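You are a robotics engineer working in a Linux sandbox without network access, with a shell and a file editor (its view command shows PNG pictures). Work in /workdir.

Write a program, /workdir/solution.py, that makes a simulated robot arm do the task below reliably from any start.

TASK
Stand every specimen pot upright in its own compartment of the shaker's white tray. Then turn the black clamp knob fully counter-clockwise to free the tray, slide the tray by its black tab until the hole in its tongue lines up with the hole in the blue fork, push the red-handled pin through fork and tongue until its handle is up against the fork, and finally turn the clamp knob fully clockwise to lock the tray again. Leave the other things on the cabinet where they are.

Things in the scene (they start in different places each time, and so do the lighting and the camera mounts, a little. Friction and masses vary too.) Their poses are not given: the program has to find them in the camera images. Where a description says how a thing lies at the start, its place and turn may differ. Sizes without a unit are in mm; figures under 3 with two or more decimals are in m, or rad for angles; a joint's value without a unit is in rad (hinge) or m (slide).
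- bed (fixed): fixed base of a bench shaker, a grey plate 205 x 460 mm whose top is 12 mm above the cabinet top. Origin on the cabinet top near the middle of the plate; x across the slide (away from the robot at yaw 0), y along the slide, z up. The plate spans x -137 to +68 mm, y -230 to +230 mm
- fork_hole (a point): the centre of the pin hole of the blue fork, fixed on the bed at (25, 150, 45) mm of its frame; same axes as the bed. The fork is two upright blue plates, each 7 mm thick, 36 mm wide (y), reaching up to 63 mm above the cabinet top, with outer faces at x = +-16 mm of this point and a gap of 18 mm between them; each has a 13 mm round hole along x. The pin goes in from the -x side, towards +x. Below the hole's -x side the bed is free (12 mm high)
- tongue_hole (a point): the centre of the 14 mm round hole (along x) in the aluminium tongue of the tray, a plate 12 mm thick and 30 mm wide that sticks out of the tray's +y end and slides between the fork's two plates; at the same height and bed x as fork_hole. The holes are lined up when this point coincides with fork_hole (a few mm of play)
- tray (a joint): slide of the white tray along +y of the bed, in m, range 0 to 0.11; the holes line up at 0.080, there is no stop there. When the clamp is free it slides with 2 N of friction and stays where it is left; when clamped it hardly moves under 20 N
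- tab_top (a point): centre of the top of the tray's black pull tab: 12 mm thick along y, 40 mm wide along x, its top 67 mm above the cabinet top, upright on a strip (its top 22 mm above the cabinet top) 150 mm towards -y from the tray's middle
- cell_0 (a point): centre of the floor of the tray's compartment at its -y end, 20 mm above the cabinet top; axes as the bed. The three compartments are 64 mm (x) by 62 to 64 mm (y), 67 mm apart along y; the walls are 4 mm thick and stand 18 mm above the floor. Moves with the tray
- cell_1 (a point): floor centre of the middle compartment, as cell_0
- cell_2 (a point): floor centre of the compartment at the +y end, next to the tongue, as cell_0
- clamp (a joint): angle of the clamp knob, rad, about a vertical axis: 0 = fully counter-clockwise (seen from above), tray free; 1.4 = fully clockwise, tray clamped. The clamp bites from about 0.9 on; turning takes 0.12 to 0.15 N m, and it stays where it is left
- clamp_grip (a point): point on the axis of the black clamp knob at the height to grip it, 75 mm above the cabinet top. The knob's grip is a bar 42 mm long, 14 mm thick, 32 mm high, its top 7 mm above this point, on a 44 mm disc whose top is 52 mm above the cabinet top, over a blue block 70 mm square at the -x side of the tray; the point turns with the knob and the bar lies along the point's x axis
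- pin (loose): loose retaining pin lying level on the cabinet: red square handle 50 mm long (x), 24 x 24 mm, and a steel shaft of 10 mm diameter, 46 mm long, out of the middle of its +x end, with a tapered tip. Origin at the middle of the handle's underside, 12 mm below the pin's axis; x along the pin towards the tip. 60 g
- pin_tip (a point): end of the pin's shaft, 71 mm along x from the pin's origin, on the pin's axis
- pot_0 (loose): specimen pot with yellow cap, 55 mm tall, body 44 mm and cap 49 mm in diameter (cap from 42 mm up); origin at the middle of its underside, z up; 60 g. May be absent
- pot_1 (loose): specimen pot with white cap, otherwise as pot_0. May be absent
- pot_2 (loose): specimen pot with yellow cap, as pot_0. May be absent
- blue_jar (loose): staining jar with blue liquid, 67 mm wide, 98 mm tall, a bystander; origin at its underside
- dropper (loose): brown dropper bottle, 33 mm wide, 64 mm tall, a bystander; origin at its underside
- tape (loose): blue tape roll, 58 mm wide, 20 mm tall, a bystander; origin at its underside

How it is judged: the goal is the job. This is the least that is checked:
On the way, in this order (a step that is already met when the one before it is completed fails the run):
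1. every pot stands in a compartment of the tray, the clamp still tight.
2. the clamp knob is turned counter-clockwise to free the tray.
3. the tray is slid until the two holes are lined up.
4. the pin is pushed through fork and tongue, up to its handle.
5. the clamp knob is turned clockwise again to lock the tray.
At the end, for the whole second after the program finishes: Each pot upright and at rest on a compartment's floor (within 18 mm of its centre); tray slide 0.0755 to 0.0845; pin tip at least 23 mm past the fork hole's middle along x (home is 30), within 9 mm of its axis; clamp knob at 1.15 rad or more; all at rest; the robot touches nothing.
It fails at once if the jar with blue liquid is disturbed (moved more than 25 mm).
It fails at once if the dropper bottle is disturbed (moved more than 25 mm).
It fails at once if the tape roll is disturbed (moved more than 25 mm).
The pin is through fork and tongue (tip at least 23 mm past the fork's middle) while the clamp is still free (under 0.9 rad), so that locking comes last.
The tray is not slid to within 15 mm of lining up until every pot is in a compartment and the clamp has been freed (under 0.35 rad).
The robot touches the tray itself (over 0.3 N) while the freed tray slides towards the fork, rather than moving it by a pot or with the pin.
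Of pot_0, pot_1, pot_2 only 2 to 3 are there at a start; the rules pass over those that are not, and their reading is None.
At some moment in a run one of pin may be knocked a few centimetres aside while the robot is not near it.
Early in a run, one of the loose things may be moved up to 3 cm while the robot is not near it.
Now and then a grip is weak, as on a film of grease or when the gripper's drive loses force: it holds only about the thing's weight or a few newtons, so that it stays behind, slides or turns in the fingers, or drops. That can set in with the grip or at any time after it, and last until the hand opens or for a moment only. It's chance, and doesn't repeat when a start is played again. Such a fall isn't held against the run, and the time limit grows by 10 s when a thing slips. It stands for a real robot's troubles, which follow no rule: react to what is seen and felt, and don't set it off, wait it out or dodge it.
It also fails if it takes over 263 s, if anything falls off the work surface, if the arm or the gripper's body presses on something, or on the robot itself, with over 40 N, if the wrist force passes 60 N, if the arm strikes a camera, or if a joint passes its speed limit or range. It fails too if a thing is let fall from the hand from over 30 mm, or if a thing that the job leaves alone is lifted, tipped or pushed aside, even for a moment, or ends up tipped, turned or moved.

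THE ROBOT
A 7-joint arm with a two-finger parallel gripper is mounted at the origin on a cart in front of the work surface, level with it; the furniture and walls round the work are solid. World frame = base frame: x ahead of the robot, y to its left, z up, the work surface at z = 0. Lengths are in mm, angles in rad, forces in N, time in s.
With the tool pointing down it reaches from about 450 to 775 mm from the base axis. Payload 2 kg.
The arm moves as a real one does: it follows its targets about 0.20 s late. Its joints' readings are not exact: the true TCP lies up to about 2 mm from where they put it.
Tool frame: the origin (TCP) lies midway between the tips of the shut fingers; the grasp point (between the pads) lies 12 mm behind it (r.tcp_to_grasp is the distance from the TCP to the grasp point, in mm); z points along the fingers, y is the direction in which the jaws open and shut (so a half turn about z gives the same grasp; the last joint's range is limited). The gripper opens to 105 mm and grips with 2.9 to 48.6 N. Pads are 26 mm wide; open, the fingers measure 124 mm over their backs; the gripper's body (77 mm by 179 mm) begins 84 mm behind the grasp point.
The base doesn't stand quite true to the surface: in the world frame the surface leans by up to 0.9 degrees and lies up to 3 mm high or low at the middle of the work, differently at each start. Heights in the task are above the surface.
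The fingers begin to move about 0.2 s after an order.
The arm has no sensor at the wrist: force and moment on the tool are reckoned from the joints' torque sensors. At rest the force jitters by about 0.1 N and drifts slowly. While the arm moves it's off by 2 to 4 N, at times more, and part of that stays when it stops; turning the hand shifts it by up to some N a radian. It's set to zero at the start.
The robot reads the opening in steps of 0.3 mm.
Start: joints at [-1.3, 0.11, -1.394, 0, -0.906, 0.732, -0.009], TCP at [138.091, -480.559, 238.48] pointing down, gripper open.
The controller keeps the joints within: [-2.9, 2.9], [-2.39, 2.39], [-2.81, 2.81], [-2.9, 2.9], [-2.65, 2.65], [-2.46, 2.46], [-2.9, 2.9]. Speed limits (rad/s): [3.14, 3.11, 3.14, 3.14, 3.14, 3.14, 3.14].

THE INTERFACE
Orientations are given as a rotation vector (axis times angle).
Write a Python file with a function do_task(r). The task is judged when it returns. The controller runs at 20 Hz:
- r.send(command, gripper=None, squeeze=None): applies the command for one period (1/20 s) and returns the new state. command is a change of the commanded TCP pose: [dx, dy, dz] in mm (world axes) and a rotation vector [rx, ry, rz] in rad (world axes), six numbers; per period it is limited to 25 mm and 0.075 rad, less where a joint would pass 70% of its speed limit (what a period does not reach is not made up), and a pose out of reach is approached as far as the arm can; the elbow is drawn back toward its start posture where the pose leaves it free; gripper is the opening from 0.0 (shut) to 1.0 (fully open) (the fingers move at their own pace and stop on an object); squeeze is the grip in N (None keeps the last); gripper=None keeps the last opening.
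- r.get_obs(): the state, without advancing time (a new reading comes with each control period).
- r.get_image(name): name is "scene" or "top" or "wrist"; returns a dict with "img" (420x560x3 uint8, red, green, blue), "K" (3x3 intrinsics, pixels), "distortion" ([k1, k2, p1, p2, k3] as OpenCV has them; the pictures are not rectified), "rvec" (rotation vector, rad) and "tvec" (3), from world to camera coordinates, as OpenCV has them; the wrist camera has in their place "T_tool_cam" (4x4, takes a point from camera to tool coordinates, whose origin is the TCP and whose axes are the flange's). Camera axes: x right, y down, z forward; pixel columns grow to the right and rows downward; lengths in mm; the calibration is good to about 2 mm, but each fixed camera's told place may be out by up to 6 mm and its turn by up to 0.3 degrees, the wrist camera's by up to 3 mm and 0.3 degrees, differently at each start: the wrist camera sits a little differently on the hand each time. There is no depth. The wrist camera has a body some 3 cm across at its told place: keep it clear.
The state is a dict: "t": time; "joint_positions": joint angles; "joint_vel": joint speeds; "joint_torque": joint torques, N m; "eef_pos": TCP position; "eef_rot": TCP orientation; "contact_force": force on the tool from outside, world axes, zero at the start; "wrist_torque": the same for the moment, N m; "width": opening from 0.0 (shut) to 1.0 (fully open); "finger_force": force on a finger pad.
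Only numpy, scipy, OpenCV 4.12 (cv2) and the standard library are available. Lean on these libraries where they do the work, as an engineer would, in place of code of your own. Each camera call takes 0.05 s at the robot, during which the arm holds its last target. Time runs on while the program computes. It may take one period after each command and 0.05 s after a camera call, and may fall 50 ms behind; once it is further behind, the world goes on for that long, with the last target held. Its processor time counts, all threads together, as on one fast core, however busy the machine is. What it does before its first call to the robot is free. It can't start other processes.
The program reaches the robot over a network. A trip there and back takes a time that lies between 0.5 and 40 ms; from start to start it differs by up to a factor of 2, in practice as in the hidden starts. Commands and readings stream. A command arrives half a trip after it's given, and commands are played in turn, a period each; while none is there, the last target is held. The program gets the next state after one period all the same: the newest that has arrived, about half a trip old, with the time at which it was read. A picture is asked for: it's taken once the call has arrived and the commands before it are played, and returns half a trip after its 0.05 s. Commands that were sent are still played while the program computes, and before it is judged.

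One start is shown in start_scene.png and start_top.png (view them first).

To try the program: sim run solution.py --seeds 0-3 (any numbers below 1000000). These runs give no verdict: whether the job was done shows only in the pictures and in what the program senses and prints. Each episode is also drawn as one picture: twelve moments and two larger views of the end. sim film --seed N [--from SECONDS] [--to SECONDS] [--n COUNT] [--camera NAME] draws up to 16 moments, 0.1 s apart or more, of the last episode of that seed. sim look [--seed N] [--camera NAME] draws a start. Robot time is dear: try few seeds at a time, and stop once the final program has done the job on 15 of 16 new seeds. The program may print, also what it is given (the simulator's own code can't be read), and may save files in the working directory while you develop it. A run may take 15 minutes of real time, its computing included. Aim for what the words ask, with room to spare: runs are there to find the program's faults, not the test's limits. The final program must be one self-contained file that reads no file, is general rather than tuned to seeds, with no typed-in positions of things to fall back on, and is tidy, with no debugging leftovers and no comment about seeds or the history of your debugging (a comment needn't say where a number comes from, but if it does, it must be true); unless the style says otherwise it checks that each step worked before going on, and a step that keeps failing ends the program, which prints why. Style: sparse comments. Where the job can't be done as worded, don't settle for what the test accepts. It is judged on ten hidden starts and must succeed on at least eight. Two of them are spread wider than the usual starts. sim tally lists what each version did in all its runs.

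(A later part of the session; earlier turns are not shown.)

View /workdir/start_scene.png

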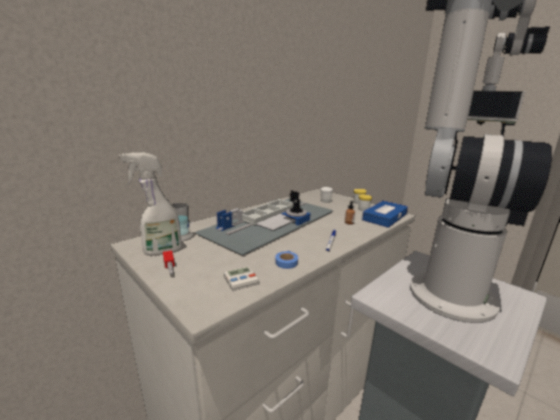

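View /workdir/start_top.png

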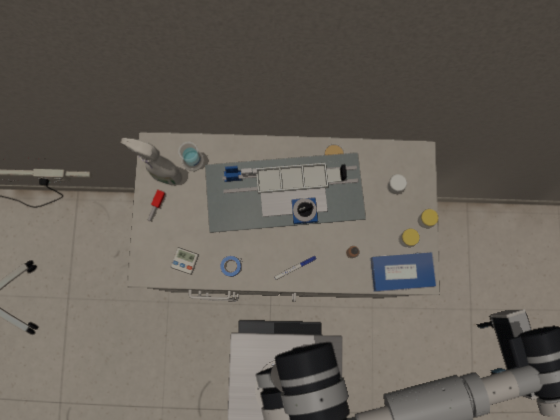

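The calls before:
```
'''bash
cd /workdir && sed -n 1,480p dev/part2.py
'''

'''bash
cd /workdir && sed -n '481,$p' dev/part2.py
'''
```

```text


# Motion

def hand_boxes(opening, with_pin=False):
    """Lower and upper corners, in the tool frame, of the fingers, body, bracket, camera and flange."""
    back = opening / 2 + 10
    boxes = [((-15, -back, -96), (15, back, 0)), ((-39, -90, -200), (39, 90, -95)),
             ((-58, -22, -165), (-38, 22, -103)), ((-87, -24, -198), (-38, 14, -160)),
             ((-40, -40, -340), (40, 40, -200))]
    if with_pin:
        boxes.append(((-88, -12, -22), (88, 12, 8)))
    return np.array(boxes, float)


def clearance(T, boxes, points):
    local = ((points - T[:3, 3]) @ T[:3, :3])[:, None]
    gaps = np.maximum(np.maximum(boxes[:, 0] - local, local - boxes[:, 1]), 0)
    return np.sqrt((gaps ** 2).sum(2).min(initial=1e6))


def finger_boxes(opening):
    return np.array([((-13, y, -96), (13, y + 10, 0)) for y in (-opening / 2 - 10, opening / 2)])


def pot_grasp(yaw, pitch):
    """Tool pose in a pot's frame, with the pads on the cap."""
    return hand((0, 0, 43.5), yaw, pitch) @ pose((0, 0, 11.5))


class PinGrasp:
    """Tool poses in the pin's frame: on approach, and once the jaws have squared the handle."""

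    def __init__(self, along, flip, skew, pitch, roll):
        def tool(yaw, roll):
            T = hand((along, 0, 5 + 12 * abs(np.sin(pitch)) + 19 * abs(np.sin(roll))), yaw, pitch, roll)
            return pose((*(8 * T[:2, 2]), 0)) @ T

        self.approach, self.held = tool(flip + skew, roll), tool(flip, 0)
        self.along, self.skew = along, skew
        self.dev = (along, flip, skew, pitch, roll)  # DEV
        self.width = 24 if along < 25 else 10
        self.opening = self.width + 14 + 30 * abs(skew)
        self.suits_fork = not (along != 3 or flip or skew or pitch or roll)
        self.detour = (4 * (not self.suits_fork) + abs(along - 3) / 20 + flip / 6
                       + 6 * abs(skew) + 5 * abs(pitch) + 14 * abs(roll))


def pin_grasps():
    """Grasps by the handle, its rear end or the shaft, plainest first."""
    grasps = []
    for flip, pitch in itertools.product((0, np.pi), (0, -0.25, 0.25, -0.5, 0.5, -0.75, 0.75)):
        grasps += [PinGrasp(3, flip, skew, pitch, 0) for skew in (0, -0.35, 0.35, -0.7, 0.7)]
        grasps += [PinGrasp(3, flip, 0, pitch, roll) for roll in (-0.18, 0.18, -0.35, 0.35)]
        grasps.append(PinGrasp(-19, flip, 0, pitch, 0))
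        if pitch * np.cos(flip) > -0.3:
            grasps += [PinGrasp(along, flip, 0, pitch, 0) for along in (46, 60)]
    return sorted(grasps, key=lambda grasp: grasp.detour)


PIN_GRASPS = pin_grasps()
PIN_BOXES = np.array([((-25, -12, 0), (25, 12, 24)), ((25, -5, 7), (PIN_TIP, 5, 17))])


class Arm:
    """Moves the tool; poses are given in self.frame."""

    def __init__(self, robot):
        self.robot = robot
        self.obs = robot.get_obs()
        self.frame = np.eye(4)
        self.commanded = self.measured()
        self.camera_error = np.zeros(8)

    def measured(self):
        return pose(self.obs["eef_pos"], self.obs["eef_rot"])

    @property
    def tool(self):
        return np.linalg.solve(self.frame, self.measured())

    @property
    def target(self):
        return np.linalg.solve(self.frame, self.commanded)

    @property
    def opening(self):
        return self.obs["width"] * JAW_SPAN

    def step(self, T=None, **jaws):
        T = self.commanded if T is None else T
        turn = Rotation.from_matrix(T[:3, :3] @ self.commanded[:3, :3].T).as_rotvec()
        self.obs = self.robot.send(np.r_[T[:3, 3] - self.commanded[:3, 3], turn], **jaws)
        self.commanded = T

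    def load(self):
        """Force and moment on the tool, along the axes of the frame."""
        return np.array([self.obs["contact_force"], self.obs["wrist_torque"]]) @ self.frame[:3, :3]

    def rest_load(self):
        loads = []
        for _ in range(3):
            self.step()
            loads.append(self.load())
        return np.mean(loads, axis=0)

    def move(self, T, speed=320.0, unless=lambda: False):
        """Move smoothly to T; break off and return False if the condition comes true."""
        goal = self.frame @ T
        change = hand_coords(goal) - hand_coords(self.commanded)
        distance, angle = np.linalg.norm(change[:3]), np.abs(change[3:]).sum()
        duration = max(1.5 * distance / speed, 1.5 * angle / 1.35, np.sqrt(6 * distance / 1100))
        s = np.linspace(0, 1, int(duration / DT) + 3)[1:]
        before = self.load()[0]
        for waypoint in between(self.commanded, goal, s * s * (3 - 2 * s)):
            self.step(waypoint)
            if np.linalg.norm(self.load()[0] - before) > 30:
                self.step(self.measured())
                raise Failure("the hand ran into something")
            if unless():
                return False
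        return True

    def settle(self, tolerance=1.0):
        for _ in range(30):
            last = self.obs["eef_pos"]
            self.step()
            error = np.linalg.norm(self.obs["eef_pos"] - self.commanded[:3, 3])
            if error < tolerance and np.linalg.norm(self.obs["eef_pos"] - last) < 0.12 * tolerance:
                return
        if error > 4:
            goal, self.commanded = self.target, self.measured()
            self.move(goal)
            self.wait(0.6)

    def wait(self, seconds):
        for _ in range(round(seconds / DT)):
            self.step()

    def feel(self, T, speed, limit, give=0.0):
        """Move straight towards T; stop and return the TCP's place if a force over the limit is met.

        With give (mm per N and period), the hand yields to sideways forces on the way.
        """
        way = T[:3, 3] - self.target[:3, 3]
        distance = np.linalg.norm(way)
        way /= distance
        rest, aside = self.rest_load()[0], np.zeros(3)
        fractions = np.minimum(np.arange(1, distance / speed / DT + 7) * speed * DT / distance, 1)
        for waypoint in between(self.commanded, self.frame @ T, fractions):
            self.step(pose(self.frame[:3, :3] @ aside) @ waypoint)
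            force = self.load()[0] - rest
            if -force @ way > limit or np.linalg.norm(force) > 28:
                place = self.tool[:3, 3]
                self.step(self.frame @ pose(way * (way @ (place - self.target[:3, 3]))) @ self.target)
                return place
            sideways = force - way * (way @ force)
            aside = np.clip(aside + give * (sideways - np.clip(sideways, -2.5, 2.5)), -4, 4)
        return None

    def twist(self, angle, rate, limit):
        """Turn about the vertical through the TCP until the angle is covered or the moment resists."""
        start = self.target
        rest = self.rest_load()[1, 2]
        for turned in np.minimum(np.arange(1, abs(angle) / rate / DT + 6) * rate * DT, abs(angle)):
            self.step(self.frame @ start @ flat(0, 0, -np.sign(angle) * turned))
            if -np.sign(angle) * (self.load()[1, 2] - rest) > limit:
                stopped = self.commanded.copy()
                stopped[:3, :3] = self.measured()[:3, :3]
                self.step(stopped)
                return True
        return False

    def jaws(self, opening, squeeze=None, wait=True):
        self.step(gripper=opening / JAW_SPAN, squeeze=squeeze)
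        if wait:
            self.wait(0.3)
            for _ in range(30):
                last = self.opening
                self.wait(0.1)
                if abs(self.opening - last) < 0.4:
                    break

    def holds(self, width, tolerance=2.5):
        return abs(self.opening - width) < tolerance

    def lift(self, height, width, squeeze, aside=None, tolerance=2.5):
        """Close on a thing, draw it aside if asked, and lift it; put it back if the grip fails early."""
        self.jaws(0, squeeze)
        if aside is not None and self.holds(width):
            self.move(pose(aside) @ self.target, 30)
        start = self.target
        print("  grip", round(self.opening, 1), round(self.obs["finger_force"], 1))  # DEV

        def failing():
            weak = self.obs["finger_force"] < 0.5 * squeeze and self.tool[2, 3] < start[2, 3] + 25
            return weak or not self.holds(width, tolerance)

        if not failing() and self.move(raised(start, height), 180, failing):
            return True
        print(f"The grip failed at {self.obs['t']:.0f} s.")
        if self.holds(width, tolerance) and self.target[2, 3] > start[2, 3] + 1:
            self.settle(2)
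            self.feel(start, 25, 5)
        return False

    def picture(self):
        self.settle()
        shot = self.robot.get_image("wrist")
        self.obs = self.robot.get_obs()
        view = View(shot, self.measured())
        view.calibrate(self.camera_error)
        return view


# The job

class Job:
    def __init__(self, robot):
        self.robot = robot
        self.arm = Arm(robot)
        self.home = self.arm.measured()
        self.first_top = top = self.fixed_view("top")
        self.top_frame, self.slide = find_shaker(top)
        self.arm.frame = self.top_frame
        self.jar = find_jar(top, self.top_frame)
        self.bottle = find_spray_bottle(top, self.fixed_view("scene"), self.top_frame)
        self.wall = find_wall(top, self.top_frame)
        self.pots = self.loose_pots(top)
        self.filled = []
        self.pin_xy = None

    @property
    def bed(self):
        return self.arm.frame

    def fixed_view(self, name):
        return View(self.robot.get_image(name))

    def cell(self, index):
        return apply(tray_frame(self.slide), (0, (index - 1) * CELL_PITCH, 0))[:2]

    def run(self):
        self.survey()
        self.load_pots()
        self.turn_clamp(CLAMP_FREE)
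        self.line_up_tray()
        self.fit_pin()
        self.turn_clamp(CLAMP_LOCKED)

    def obstacles(self):
        return np.vstack([self.bottle, self.jar])

    def gap(self, T, boxes):
        """Distance of the hand from the tall things and the wall."""
        outward = (self.top_frame @ T)[0]
        reach = outward[3] + (boxes * outward[:3]).max(1).sum(1).max()
        return min(clearance(T, boxes, self.obstacles()), self.wall - reach)

    def room(self, T, boxes):
        """The least gap at T and on the way straight up from there."""
        return min(self.gap(raised(T, h), boxes) for h in range(0, 280, 40))

    def travel(self, T, height=110.0, with_pin=False):
        """Go up, across and down to T, by the lowest and straightest route that is clear."""
        arm = self.arm
        boxes = hand_boxes(24 if with_pin else 75, with_pin)

        def path(a, b, fractions):
            return [np.linalg.solve(self.bed, P) for P in between(self.bed @ a, self.bed @ b, fractions)]

        best, best_gap = None, -np.inf
        for level, inward in ((height, 0), (135, 0), (135, 80), (300, 0), (300, 80)):
            route = [raised(P, max(level - P[2, 3], 0)) for P in (arm.target, T)]
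            if inward:
                route.insert(1, pose((-inward, 0, 0)) @ path(*route, [0.5])[0])
            gaps = [self.gap(P, boxes) for leg in itertools.pairwise(route) for P in path(*leg, np.linspace(0, 1, 16))]
            if min(gaps) > best_gap and (not inward or reachable(self.bed @ route[1])):
                best, best_gap = route, min(gaps)
            if best_gap >= max(min(20, gaps[0] - 2, gaps[-1] - 2), 3):
                break
        for waypoint in best + [T]:
            if not np.allclose(waypoint, arm.target, atol=1e-3):
                arm.move(waypoint)

    def look(self, xy, height, yaw=0.0):
        """Wrist picture from straight above xy, with the hand's yaw as near to the given one as is safe."""
        options = [(hand((*(xy - VIEW_AHEAD * unit(yaw + d)), height), yaw + d), d) for d in np.arange(-3, 3.1, 0.25)]
        options = [(T, d) for T, d in options if reachable(self.bed @ T)]
        if not options:
            raise Failure(f"the place {np.round(xy)} of the bed's frame is out of reach")
        boxes = hand_boxes(JAW_SPAN)
        self.travel(max(options, key=lambda o: min(self.room(o[0], boxes), 30) - 2 * abs(o[1]))[0])
        return self.arm.picture()

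    def clear_view(self):
        """Top picture with the arm back where it started."""
        self.travel(np.linalg.solve(self.bed, self.home))
        self.arm.settle(3)
        return self.fixed_view("top")

    def survey(self):
        """Find the bed's pose and the wrist camera's errors from views at three yaws and a touch."""
        arm = self.arm
        edges = shaker_edges(self.slide)
        views = [self.look((-30, -110), 150, -1.5)]
        guess = self.bed @ flat(*best_shift(views[0], self.bed, edges[::3], 16.5))
        first = fit(views, lambda p: placed(guess @ flat(*p[:3]), shaker_edges(p[3])),
                    (0, 0, 0, self.slide), (3, 3, 0.02, 3), (5, 3, 2))
        arm.frame = guess = guess @ flat(*first[:3])
        views += [self.look((-10, 100), 130, -1.5), self.look((-10, 110), 110, 0)]

        arm.jaws(0, 10, wait=False)
        self.travel(hand((-70, 175, BED_TOP + 14), 0))
        arm.settle(2)
        touch = arm.feel(hand((-70, 175, BED_TOP - 12), 0), 10, 4)
        if touch is None:
            raise Failure("the fingers did not meet the shaker's bed")
        touch = apply(guess, touch)
        arm.move(hand((-70, 175, 115), 0))
        arm.jaws(75, wait=False)
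        views += [self.look((-10, 125), 130, 1.5), self.look((-60, -50), 120, 1.5)]

        # What the views disagree by turns with the hand: that is the mount's shift.
        edges = shaker_edges(first[3])
        shifts = [best_shift(view, guess, edges[::3], 13.5) for view in views]
        model = np.vstack([np.hstack([np.eye(2), -(guess[:3, :3].T @ view.cam[:3, :3])[:2, :2]]) for view in views])
        x, y, right, down = least_squares(lambda q: model @ q - np.ravel(shifts), np.zeros(4), loss="soft_l1").x
        print("shifts", np.ravel(shifts), model @ (x, y, right, down))  # DEV

        def bed_at(p):
            return guess @ pose(p[:3], p[3:6])

        def outline(p):
            for view in views:
                view.calibrate(p[7:])
            return placed(bed_at(p), shaker_edges(p[6]))

        def touch_error(p):
            return [(apply(np.linalg.inv(bed_at(p)), touch)[2] - BED_TOP + 0.2) / 0.05]

        prior = np.r_[x, y, np.zeros(4), first[3], np.zeros(8)]
        spread = (4, 4, 4, 0.008, 0.008, 0.02, 3, 1.5, 1.5, 1.5, 0.002, 0.002, 0.002, 0.001, 0.001)
        start = prior.copy()
        start[7:9] = right, down
        p = fit(views, outline, start, spread, (5, 4, 3, 2, 1.5), touch_error, prior)
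        edges = outline(p)
        share = [view.support(edges) for view in views]
        print("survey", p[:3], np.degrees(p[3:6]), p[6], p[7:10], np.degrees(p[10:]), np.round(share, 2))  # DEV
        if min(share) < 0.4:
            raise Failure("the wrist pictures of the shaker do not agree")
        arm.frame, self.slide, arm.camera_error = bed_at(p), p[6], p[7:]

    # Pots

    def loose_pots(self, top):
        tray = tray_frame(self.slide)[:2, 3]
        pots = find_pots(top, self.top_frame, *WORK_AREA)
        return [(colour, xy) for colour, xy in pots if (np.abs(xy - tray + (0, 25)) > (40, 130)).any()]

    def caps_in_tray(self, yaw):
        """For each compartment, the best match for a cap and how much of its rim was seen."""
        view = self.look(self.cell(1), 190, yaw)
        caps = []
        for index in range(3):
            rim = circle(self.cell(index), CELL_FLOOR + POT_HEIGHT - 1.5, CAP_RADIUS)
            xy = self.cell(index) + best_shift(view, self.bed, rim, 15)
            xy, radius, share = fit_cap(view, self.bed, xy, CELL_FLOOR + POT_HEIGHT)
            print("cell", index, xy - self.cell(index), round(radius, 1), round(share, 2))  # DEV
            caps.append((xy, share if abs(radius - CAP_RADIUS) < 2 else 0))
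        return caps

    def load_pots(self):
        count = max(len(self.pots), 2)
        for attempt in range(9):
            self.pots.sort(key=lambda pot: pot[1][1])
            while self.pots and len(self.filled) < 3 and self.move_pot(*self.pots.pop()):
                pass
            caps = self.caps_in_tray(-0.4 if attempt % 2 else 0.0)
            self.filled = [index for index in self.filled if caps[index][1] > 0.55]
            if len(self.filled) >= count:
                self.pots = self.overlooked_pots() if count < 3 else []
                if not self.pots:
                    return
                count += 1
                continue
            dropped_in = [index for index in range(3) if index not in self.filled and caps[index][1] > 0.55]
            if dropped_in:
                self.reseat_pot(dropped_in[0], caps[dropped_in[0]][0])
                continue
            top = self.clear_view()
            self.pots = [(colour, xy) for colour, xy in self.loose_pots(top)
                         if fit_cap(top, self.top_frame, xy, POT_HEIGHT)[2] > 0.6]
            if len(self.filled) + len(self.pots) < count and not self.recover_pot(top):
                self.pots = []
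        raise Failure(f"only {len(self.filled)} of {count} pots stand in the tray")

    def overlooked_pots(self):
        """Pots that the arm's shadow hid in the first top picture, as confirmed by the wrist camera."""
        beside_arm = [(colour, xy) for colour, xy in self.loose_pots(self.fixed_view("top"))
                      if abs(xy[1] - self.arm.tool[1, 3]) > 160 and reachable(self.bed @ hand((*xy, 32), 0))]
        return [(colour, xy) for colour, xy in beside_arm if find_pots(self.look(xy, 125), self.bed, xy, 40)]

    def reseat_pot(self, index, xy):
        """A pot that fell into the tray may lean on a wall: lift it and set it down again."""
        self.arm.jaws(68, wait=False)
        if not (self.pick_pot(flat(*xy, 0, CELL_FLOOR + 2) @ pot_grasp(-np.pi / 2, 0), tolerance=6)
                and self.seat_pot(pot_grasp(0, 0), index)):
            self.pots = []

    def low_things(self):
        """Points on the shaker's upper parts and on the standing pots."""
        tray = tray_frame(self.slide)
        pots = [column(self.cell(index), CAP_RADIUS, CELL_FLOOR + POT_HEIGHT) for index in self.filled]
        pots += [column(xy, CAP_RADIUS, POT_HEIGHT) for _, xy in self.pots]
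        return np.vstack([apply(tray, TRAY_EDGES[:, :3]), BED_EDGES[:, :3], column(KNOB, 22, 82)] + pots)

    def move_pot(self, colour, xy):
        """Take a standing pot to a free compartment; return whether it was felt to arrive."""
        floor = self.floor_at(xy)
        self.arm.jaws(68, wait=False)
        view = self.look(xy, 125, -np.pi / 2)
        near = [p for c, p in find_pots(view, self.bed, xy, 75, floor) if c == colour]
        print("pot", colour, xy, [p - xy for p in near], round(self.arm.obs["t"], 1))  # DEV
        xy = min(near + [xy], key=lambda p: 45 if p is xy else np.linalg.norm(p - xy))
        points = np.vstack([find_clutter(view, self.bed, xy, 40), self.low_things()]
                           + [column(p, CAP_RADIUS, POT_HEIGHT) for p in near if p is not xy])
        points = points[np.linalg.norm(points[:, :2] - xy, axis=1) > 32]
        pot = flat(*xy, 0, floor)

        def merit(option):
            room = self.pot_room(pot @ pot_grasp(*option), points)
            return room - 1.5 * abs(option[0] + np.pi / 2) - 10 * abs(option[1])

        option = max(itertools.product(np.arange(-2.8, 1.61, 0.1), (0, -0.3)), key=merit)
        print("  pot grasp", np.array(option), round(merit(option), 1))  # DEV
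        if merit(option) == -np.inf:
            raise Failure("a pot is out of reach")
        return self.pick_pot(pot @ pot_grasp(*option)) and self.seat_pot(pot_grasp(0, option[1]))

    def pot_room(self, T, points):
        if not reachable(self.bed @ T):
            return -np.inf
        boxes = hand_boxes(68)
        return min(clearance(T, np.vstack([finger_boxes(68), boxes[1:]]), points), self.gap(T, boxes) - 3, 15)

    def pick_pot(self, grasp, tolerance=2.5):
        arm = self.arm
        self.travel(raised(grasp, 45), CARRY_HEIGHT)
        arm.settle(2)
        touch = arm.feel(grasp, 35, 7)
        arrived = touch is None or touch[2] < grasp[2, 3] + 6
        if arrived and arm.lift(CARRY_HEIGHT - grasp[2, 3], CAP_GRIP, 20, tolerance=tolerance):
            return True
        arm.jaws(68)
        return False

    def set_pot_down(self, options):
        """Feel for the floor at one of the tool poses and let go; return whether the pot was still held."""
        arm = self.arm
        options = [T for T in options if reachable(self.bed @ T)]
        goal = max(options, key=lambda T: min(self.room(T, hand_boxes(68)), 15)
                   - np.abs(hand_coords(self.bed @ T) - hand_coords(arm.commanded))[3:].sum())
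        self.travel(raised(goal, CARRY_HEIGHT - goal[2, 3]), CARRY_HEIGHT)
        if arm.holds(CAP_GRIP, 8):
            arm.move(raised(goal, 28))
            arm.settle(2)
            if arm.feel(raised(goal, 6), 28, 6) is None:
                arm.feel(raised(goal, -7), 12, 4)
        held = arm.holds(CAP_GRIP, 8)
        print("  place", arm.tool[:3, 3] - goal[:3, 3], round(arm.opening, 1), round(arm.obs["finger_force"], 1))  # DEV
        if not held:
            print(f"A pot was lost on the way at {arm.obs['t']:.0f} s.")
        arm.jaws(68)
        return held

    def seat_pot(self, held, index=None):
        """Stand the pot in a compartment, by default the farthest free one, with the jaws across the row."""
        if index is None:
            index = max(set(range(3)) - set(self.filled))
```

```text
        seated = self.set_pot_down([flat(*self.cell(index), yaw, CELL_FLOOR) @ held for yaw in (-np.pi / 2, np.pi / 2)])
        if seated:
            self.filled.append(index)
        return seated

    def over_tray(self, xy):
        return (np.abs(xy - self.cell(1)) < (45, 110)).all()

    def see_fallen_pot(self, xy):
        views = [self.look(xy + (0, side), 130) for side in (0, 55)]
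        floor = CELL_FLOOR if self.over_tray(xy) else self.floor_at(xy)
        p, share = find_fallen_pot(views, self.bed, tray_frame(self.slide), xy, floor)
        print("fallen", xy, p, round(share, 2), round(self.arm.obs["t"], 1))  # DEV
        return (p, views[0]) if share > 0.45 else None

    def recover_pot(self, top):
        """Find a pot that has fallen over and seat it, by way of the bed if the hand cannot lean where it lies."""
        self.arm.jaws(68, wait=False)
        known = [self.cell(index) for index in self.filled] + [xy for _, xy in self.pots]
        self.note_pin_and_jar(top)
        known += [] if self.pin_xy is None else [self.pin_xy]
        known += [self.jar[:, :2].mean(0)] if len(self.jar) else []
        places = [xy for xy in find_arrivals(self.first_top, top, self.top_frame)
                  if all(np.linalg.norm(xy - other) > 35 for other in known)]
        found = next(filter(None, map(self.see_fallen_pot, places[:3])), None)
        if found is None:
            raise Failure("a pot is missing")
        for _ in range(3):
            p, view = found
            xy, heading = p[:2], p[3]
            floor = self.floor_at(xy)
            clutter = find_clutter(view, self.bed, xy, 30)
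            points = np.vstack([clutter[np.linalg.norm(clutter[:, :2] - xy, axis=1) > 42], self.low_things()])

            def room(T):
                return min(self.pot_room(raised(T, h), points) for h in (0, 20, 45))

            if p[4] < 0.3 and not self.over_tray(xy):
                pot = fallen_pot(*xy, floor + 23.5, heading, 0.05)
                held = max((pot_grasp(0, LEAN), pot_grasp(np.pi, -LEAN)), key=lambda T: room(pot @ T))
                print("  lean grasp", room(pot @ held))  # DEV
                if room(pot @ held) > 6:
                    return self.pick_pot(pot @ held) and self.seat_pot(held)

            pot = flat(*xy, heading, WALL_TOP + 2.5 if self.over_tray(xy) else floor + 12)
            options = [hand((0, 0, 0), yaw, pitch) for pitch in (0, -0.3, 0.3) for yaw in (0, np.pi, -0.3, 0.3)]
            held = max(options, key=lambda T: min(room(pot @ T), 2))
            print("  plumb grasp", room(pot @ held), hand_coords(held))  # DEV
            if room(pot @ held) < 0:
                raise Failure("there is no room to pick up a fallen pot")
            if not (self.pick_pot(pot @ held, tolerance=7)
                    and self.set_pot_down([flat(*LAY_BY, -np.pi / 2, BED_TOP + 9) @ held])):
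                return False
            for colour, xy in find_pots(self.look(LAY_BY, 130), self.bed, LAY_BY, 60, BED_TOP):
                return self.move_pot(colour, xy)
            found = self.see_fallen_pot(LAY_BY)
            if found is None:
                break
        return False

    @staticmethod
    def floor_at(xy):
        return BED_TOP if -137 < xy[0] < 68 and abs(xy[1]) < 230 else 0.0

    # Clamp and tray

    def read_clamp(self, yaw):
        angle = find_clamp_angle(self.look(KNOB, 115, yaw), self.bed)
        print("clamp", round(angle, 3), round(self.arm.obs["t"], 1))  # DEV
        return angle

    def turn_clamp(self, goal):
        arm = self.arm
        arm.jaws(40, wait=False)
        sense = 1 if goal == CLAMP_FREE else -1
        angle = self.read_clamp(goal - CLAMP_LOCKED)
        for _ in range(4):
            grasp = hand((*KNOB, 62), -angle)
            self.travel(raised(grasp, 32))
            arm.settle(1.5)
            if arm.feel(grasp, 35, 7) is None:
                arm.jaws(0, 20)
                print("  grip", round(arm.opening, 1), round(arm.obs["finger_force"], 1))  # DEV
                sweep = abs(goal - angle) - 0.1
                if sweep <= 0 or not arm.twist(sense * sweep, 0.6, 0.8):
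                    a = arm.twist(sense * 0.25, 0.15, 0.45)
                    print("  stop", a, hand_coords(arm.tool), round(arm.opening, 1))  # DEV
                arm.jaws(max(arm.opening + 15, 40))
            angle = self.read_clamp(-goal)
            if sense * (angle - goal) < 0.08:
                return
        raise Failure(f"the clamp knob stays at {angle:.2f} rad")

    def read_slide(self):
        view = self.look((10, 120), 110)
        edges = np.vstack([TRAY_EDGES] + 3 * [TONGUE_EDGES])
        slide = max(np.arange(0, 111, 1.0), key=lambda s: view.contrast(placed(self.bed @ tray_frame(s), edges)))

        def outline(p):
            return placed(self.bed @ flat(*p[:2]), np.vstack([FORK_EDGES, placed(tray_frame(p[2]), edges)]))

        p = fit([view], outline, (0, 0, slide), (1, 1, 2), (2, 1.5))
        print("slide", p, round(self.arm.obs["t"], 1))  # DEV
        return p[2]

    def line_up_tray(self):
        arm = self.arm
        aim = LINED_UP
        for _ in range(4):
            grasp = tray_frame(self.slide) @ hand((0, -150, 46), 0)
            self.travel(raised(grasp, 40))
            arm.settle(1.5)
            self.note_pin_and_jar(self.fixed_view("top"))
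            if arm.feel(grasp, 35, 7) is None:
                arm.jaws(0, 8)
                print("  grip", round(arm.opening, 1), round(arm.obs["finger_force"], 1))  # DEV
                arm.feel(tray_frame(aim) @ hand((0, -150, 46), 0), 25, 15, give=0.015)
                arm.wait(0.3)
                lag = np.clip(arm.target[1, 3] - arm.tool[1, 3], -2, 2)
                arm.move(pose((0, lag, 0)) @ arm.target)
                arm.wait(0.5)
                arm.jaws(40)
            self.slide = self.read_slide()
            if abs(self.slide - LINED_UP) < 1.0:
                return
            if abs(self.slide - LINED_UP) < 3.0:
                aim += LINED_UP - self.slide
        raise Failure(f"the tray stays at {self.slide:.1f} mm")

    # Pin

    def note_pin_and_jar(self, top):
        handle, jar = find_handle(top, self.top_frame, *WORK_AREA), find_jar(top, self.top_frame)
        self.pin_xy = None if handle is None else handle[:2]
        self.jar = jar if len(jar) else self.jar

    def locate_pin(self):
        """The pin's frame, whether it hangs in the fork, and the wrist view that shows it."""
        for _ in range(5):
            if self.pin_xy is None:
                self.note_pin_and_jar(self.clear_view())
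                continue
            xy = self.pin_xy
            at_fork = -55 < xy[0] < 0 and abs(xy[1] - FORK_HOLE[1]) < 8
            floor = FORK_HOLE[2] - 12 if at_fork else self.floor_at(xy)
            view = self.look(xy, 120)
            pin = find_pin(view, self.bed, xy, floor)
            print("pin", xy, pin, floor, round(self.arm.obs["t"], 1))  # DEV
            self.pin_xy = None if pin is None else pin[:2]
            if pin is not None and np.linalg.norm(pin[:2] - xy) < 12:
                hanging = at_fork and pin[3] > BED_TOP + 9 and abs(np.sin(pin[2])) < 0.2
                return flat(*pin[:3], self.floor_at(pin[:2])), hanging, view
        raise Failure("the pin cannot be found")

    def choose_pin_grasp(self, pin, view, blocked):
        """The plainest grasp with room for the hand."""
        low = np.vstack([find_clutter(view, self.bed, pin[:2, 3], 20), self.low_things()])
        best, best_merit = None, -np.inf
        for grasp in PIN_GRASPS:
            T = pin @ grasp.approach
            if 20 - grasp.detour <= best_merit:
                break
            if grasp.along in blocked or not reachable(self.bed @ T):
                continue
            boxes = hand_boxes(grasp.opening)
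            room = min(self.room(T, boxes), 2 + 3 * clearance(T, boxes, low), 20)
            if grasp.skew:
                room = min(room, clearance(T @ np.linalg.inv(grasp.held), PIN_BOXES, np.vstack([low, self.obstacles()])))
            if room > 0 and room - grasp.detour > best_merit:
                best, best_merit = grasp, room - grasp.detour
        if best is None:
            raise Failure("there is no room to pick up the pin")
        print("  pin grasp", best.dev, round(best_merit + best.detour, 1))  # DEV
        return best

    def reach_pin(self, T):
        """Lower the open fingers to T; return False if they land on something beside the pin."""
        arm = self.arm
        self.travel(raised(T, 35))
        arm.settle(1.5)
        touch = arm.feel(T, 30, 6)
        if touch is not None:
            arm.move(raised(arm.target, 1.5))
        arm.settle(1.0)
        return touch is None or touch[2] < T[2, 3] + 9

    def way_clear(self, pin):
        """A short drag that takes the pin off a tall thing it lies against, or None."""
        points = self.obstacles()
        if clearance(pin, PIN_BOXES, points) > 8:
            return None
        return max((np.r_[8 * unit(a), 1] for a in np.arange(0, 2 * np.pi, 0.3)),
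                   key=lambda d: clearance(pose(d) @ pin, PIN_BOXES, points))

    def lower_pin(self, spot, grasp):
        """Carry the pin to a spot on the bed and feel for it; return how much higher it was met."""
        arm, T = self.arm, spot @ grasp.held
        self.travel(raised(T, 20), 85, with_pin=True)
        arm.settle(2)
        touch = arm.feel(raised(T, -7), 14, 4) if arm.holds(grasp.width) else None
        print("  lower", touch if touch is None else touch - T[:3, 3], round(arm.opening, 1), round(arm.obs["finger_force"], 1))  # DEV
        if not arm.holds(grasp.width):
            print(f"The pin was lost on the way at {arm.obs['t']:.0f} s.")
            return None
        return None if touch is None else touch[2] - T[2, 3]

    def set_pin_down(self, grasp):
        """Lay the pin on the free part of the bed, where it can be grasped squarely. Return where."""
        spots = flat(-85, 170, 0, BED_TOP), flat(-85, 200, -np.pi / 2, BED_TOP), flat(-85, 155, np.pi / 2, BED_TOP)
        spot = max((s for s in spots if reachable(self.bed @ s @ grasp.held)),
                   key=lambda s: min(self.room(s @ grasp.held, hand_boxes(38)), 25))
        self.lower_pin(spot, grasp)
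        return spot[:2, 3]

    def aim_pin(self, held):
        """From one picture of shaft and fork: the tool's shift that lines them up, or None."""
        view = self.arm.picture()
        pin = self.arm.measured() @ np.linalg.inv(held)
        shaft = SHAFT_EDGES[SHAFT_EDGES[:, 0] > 40]
        slip = fit([view], lambda p: placed(pin @ flat(0, *p), shaft), (0, 0), (1, 0.01), (4, 3, 2))
        fork = fit([view], lambda p: placed(self.bed @ flat(*p), FORK_EDGES), (0, 0), (1.5, 1.5), (3, 2))
        pin = pin @ flat(0, *slip)
        tip = apply(np.linalg.solve(self.bed, pin), (60, 0, 12))
        print("  aim", slip, fork, round(view.support(placed(pin, shaft), 1.5), 2), tip)  # DEV
        if view.support(placed(pin, shaft), 1.5) < 0.45 or abs(slip[0]) > 3:
            return None
        return np.array([fork[0], FORK_HOLE[1] + fork[1] - tip[1], 0])

    def insert_pin(self, grasp):
        """Push the held pin home; if it will not go, leave it on the bed. Return where it is."""
        arm, held, stroke = self.arm, grasp.held, 58
        start_x = PIN_HOME - stroke
        rise = self.lower_pin(flat(start_x, FORK_HOLE[1], 0, BED_TOP), grasp)
        if rise is None or abs(rise) > 3:
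            return np.array([start_x, FORK_HOLE[1]])
        ready = flat(start_x, FORK_HOLE[1], 0, FORK_HOLE[2] - 12 + rise) @ held
        arm.move(ready)
        shift = self.aim_pin(held)
        for dz in (0, 2, -2):
            if shift is None or not arm.holds(24):
                break
            start = pose(shift + (0, 0, dz)) @ ready
            arm.move(start)
            arm.settle(0.8)
            arm.feel(pose((stroke + 7, 0, 0)) @ start, 13, 8, give=0.015)
            short = stroke - (arm.tool[0, 3] - start[0, 3])
            print("  push", round(short, 2), round(arm.opening, 1), round(arm.obs["finger_force"], 1))  # DEV
            if short < 4 or not arm.holds(24):
                arm.move(pose((arm.tool[0, 3] - arm.target[0, 3] + 1, 0, 0)) @ arm.target)
                return np.array([PIN_HOME, FORK_HOLE[1]])
            arm.move(start, 50)
        arm.move(pose((-8, 0, 0)) @ ready)
        arm.feel(pose((-8, 0, -30)) @ ready, 14, 4)
        return np.array([start_x - 8, FORK_HOLE[1]])

    def nudge_pin(self, x):
        """Push a pin that hangs in the fork with the shut fingers."""
        arm = self.arm
        arm.jaws(0, 20, wait=False)
        behind = hand((x - 25 - 13 - 8, FORK_HOLE[1], 33), 0)
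        self.travel(behind)
        arm.settle()
        arm.feel(hand((PIN_HOME - 25 - 13 + 8, FORK_HOLE[1], 33), 0), 12, 8)
        arm.move(pose((-8, 0, 0)) @ arm.target)
        arm.move(raised(arm.target, 60))

    def fit_pin(self):
        arm, blocked = self.arm, []
        for _ in range(8):
            arm.jaws(38, wait=False)
            pin, hanging, view = self.locate_pin()
            if hanging:
                if pin[0, 3] > PIN_HOME - 3.5:  # a pin at home sags, which tips its top face back
                    return
                self.nudge_pin(pin[0, 3])
                continue
            grasp = self.choose_pin_grasp(pin, view, blocked)
            arm.jaws(grasp.opening, wait=False)
            if not self.reach_pin(pin @ grasp.approach):
                blocked.append(grasp.along)
                continue
            if arm.lift(45, grasp.width, 45, self.way_clear(pin)):
                blocked = []
                self.pin_xy = self.insert_pin(grasp) if grasp.suits_fork else self.set_pin_down(grasp)
            arm.jaws(grasp.width + 14)
            arm.move(raised(arm.target, 40))
        raise Failure("the pin could not be pushed home")


def do_task(r):
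    try:
        Job(r).run()
    except Failure as failure:
        print(f"Stopped: {failure}.")
    else:
        print("Done: pots loaded, tray pinned and clamp locked.")
```

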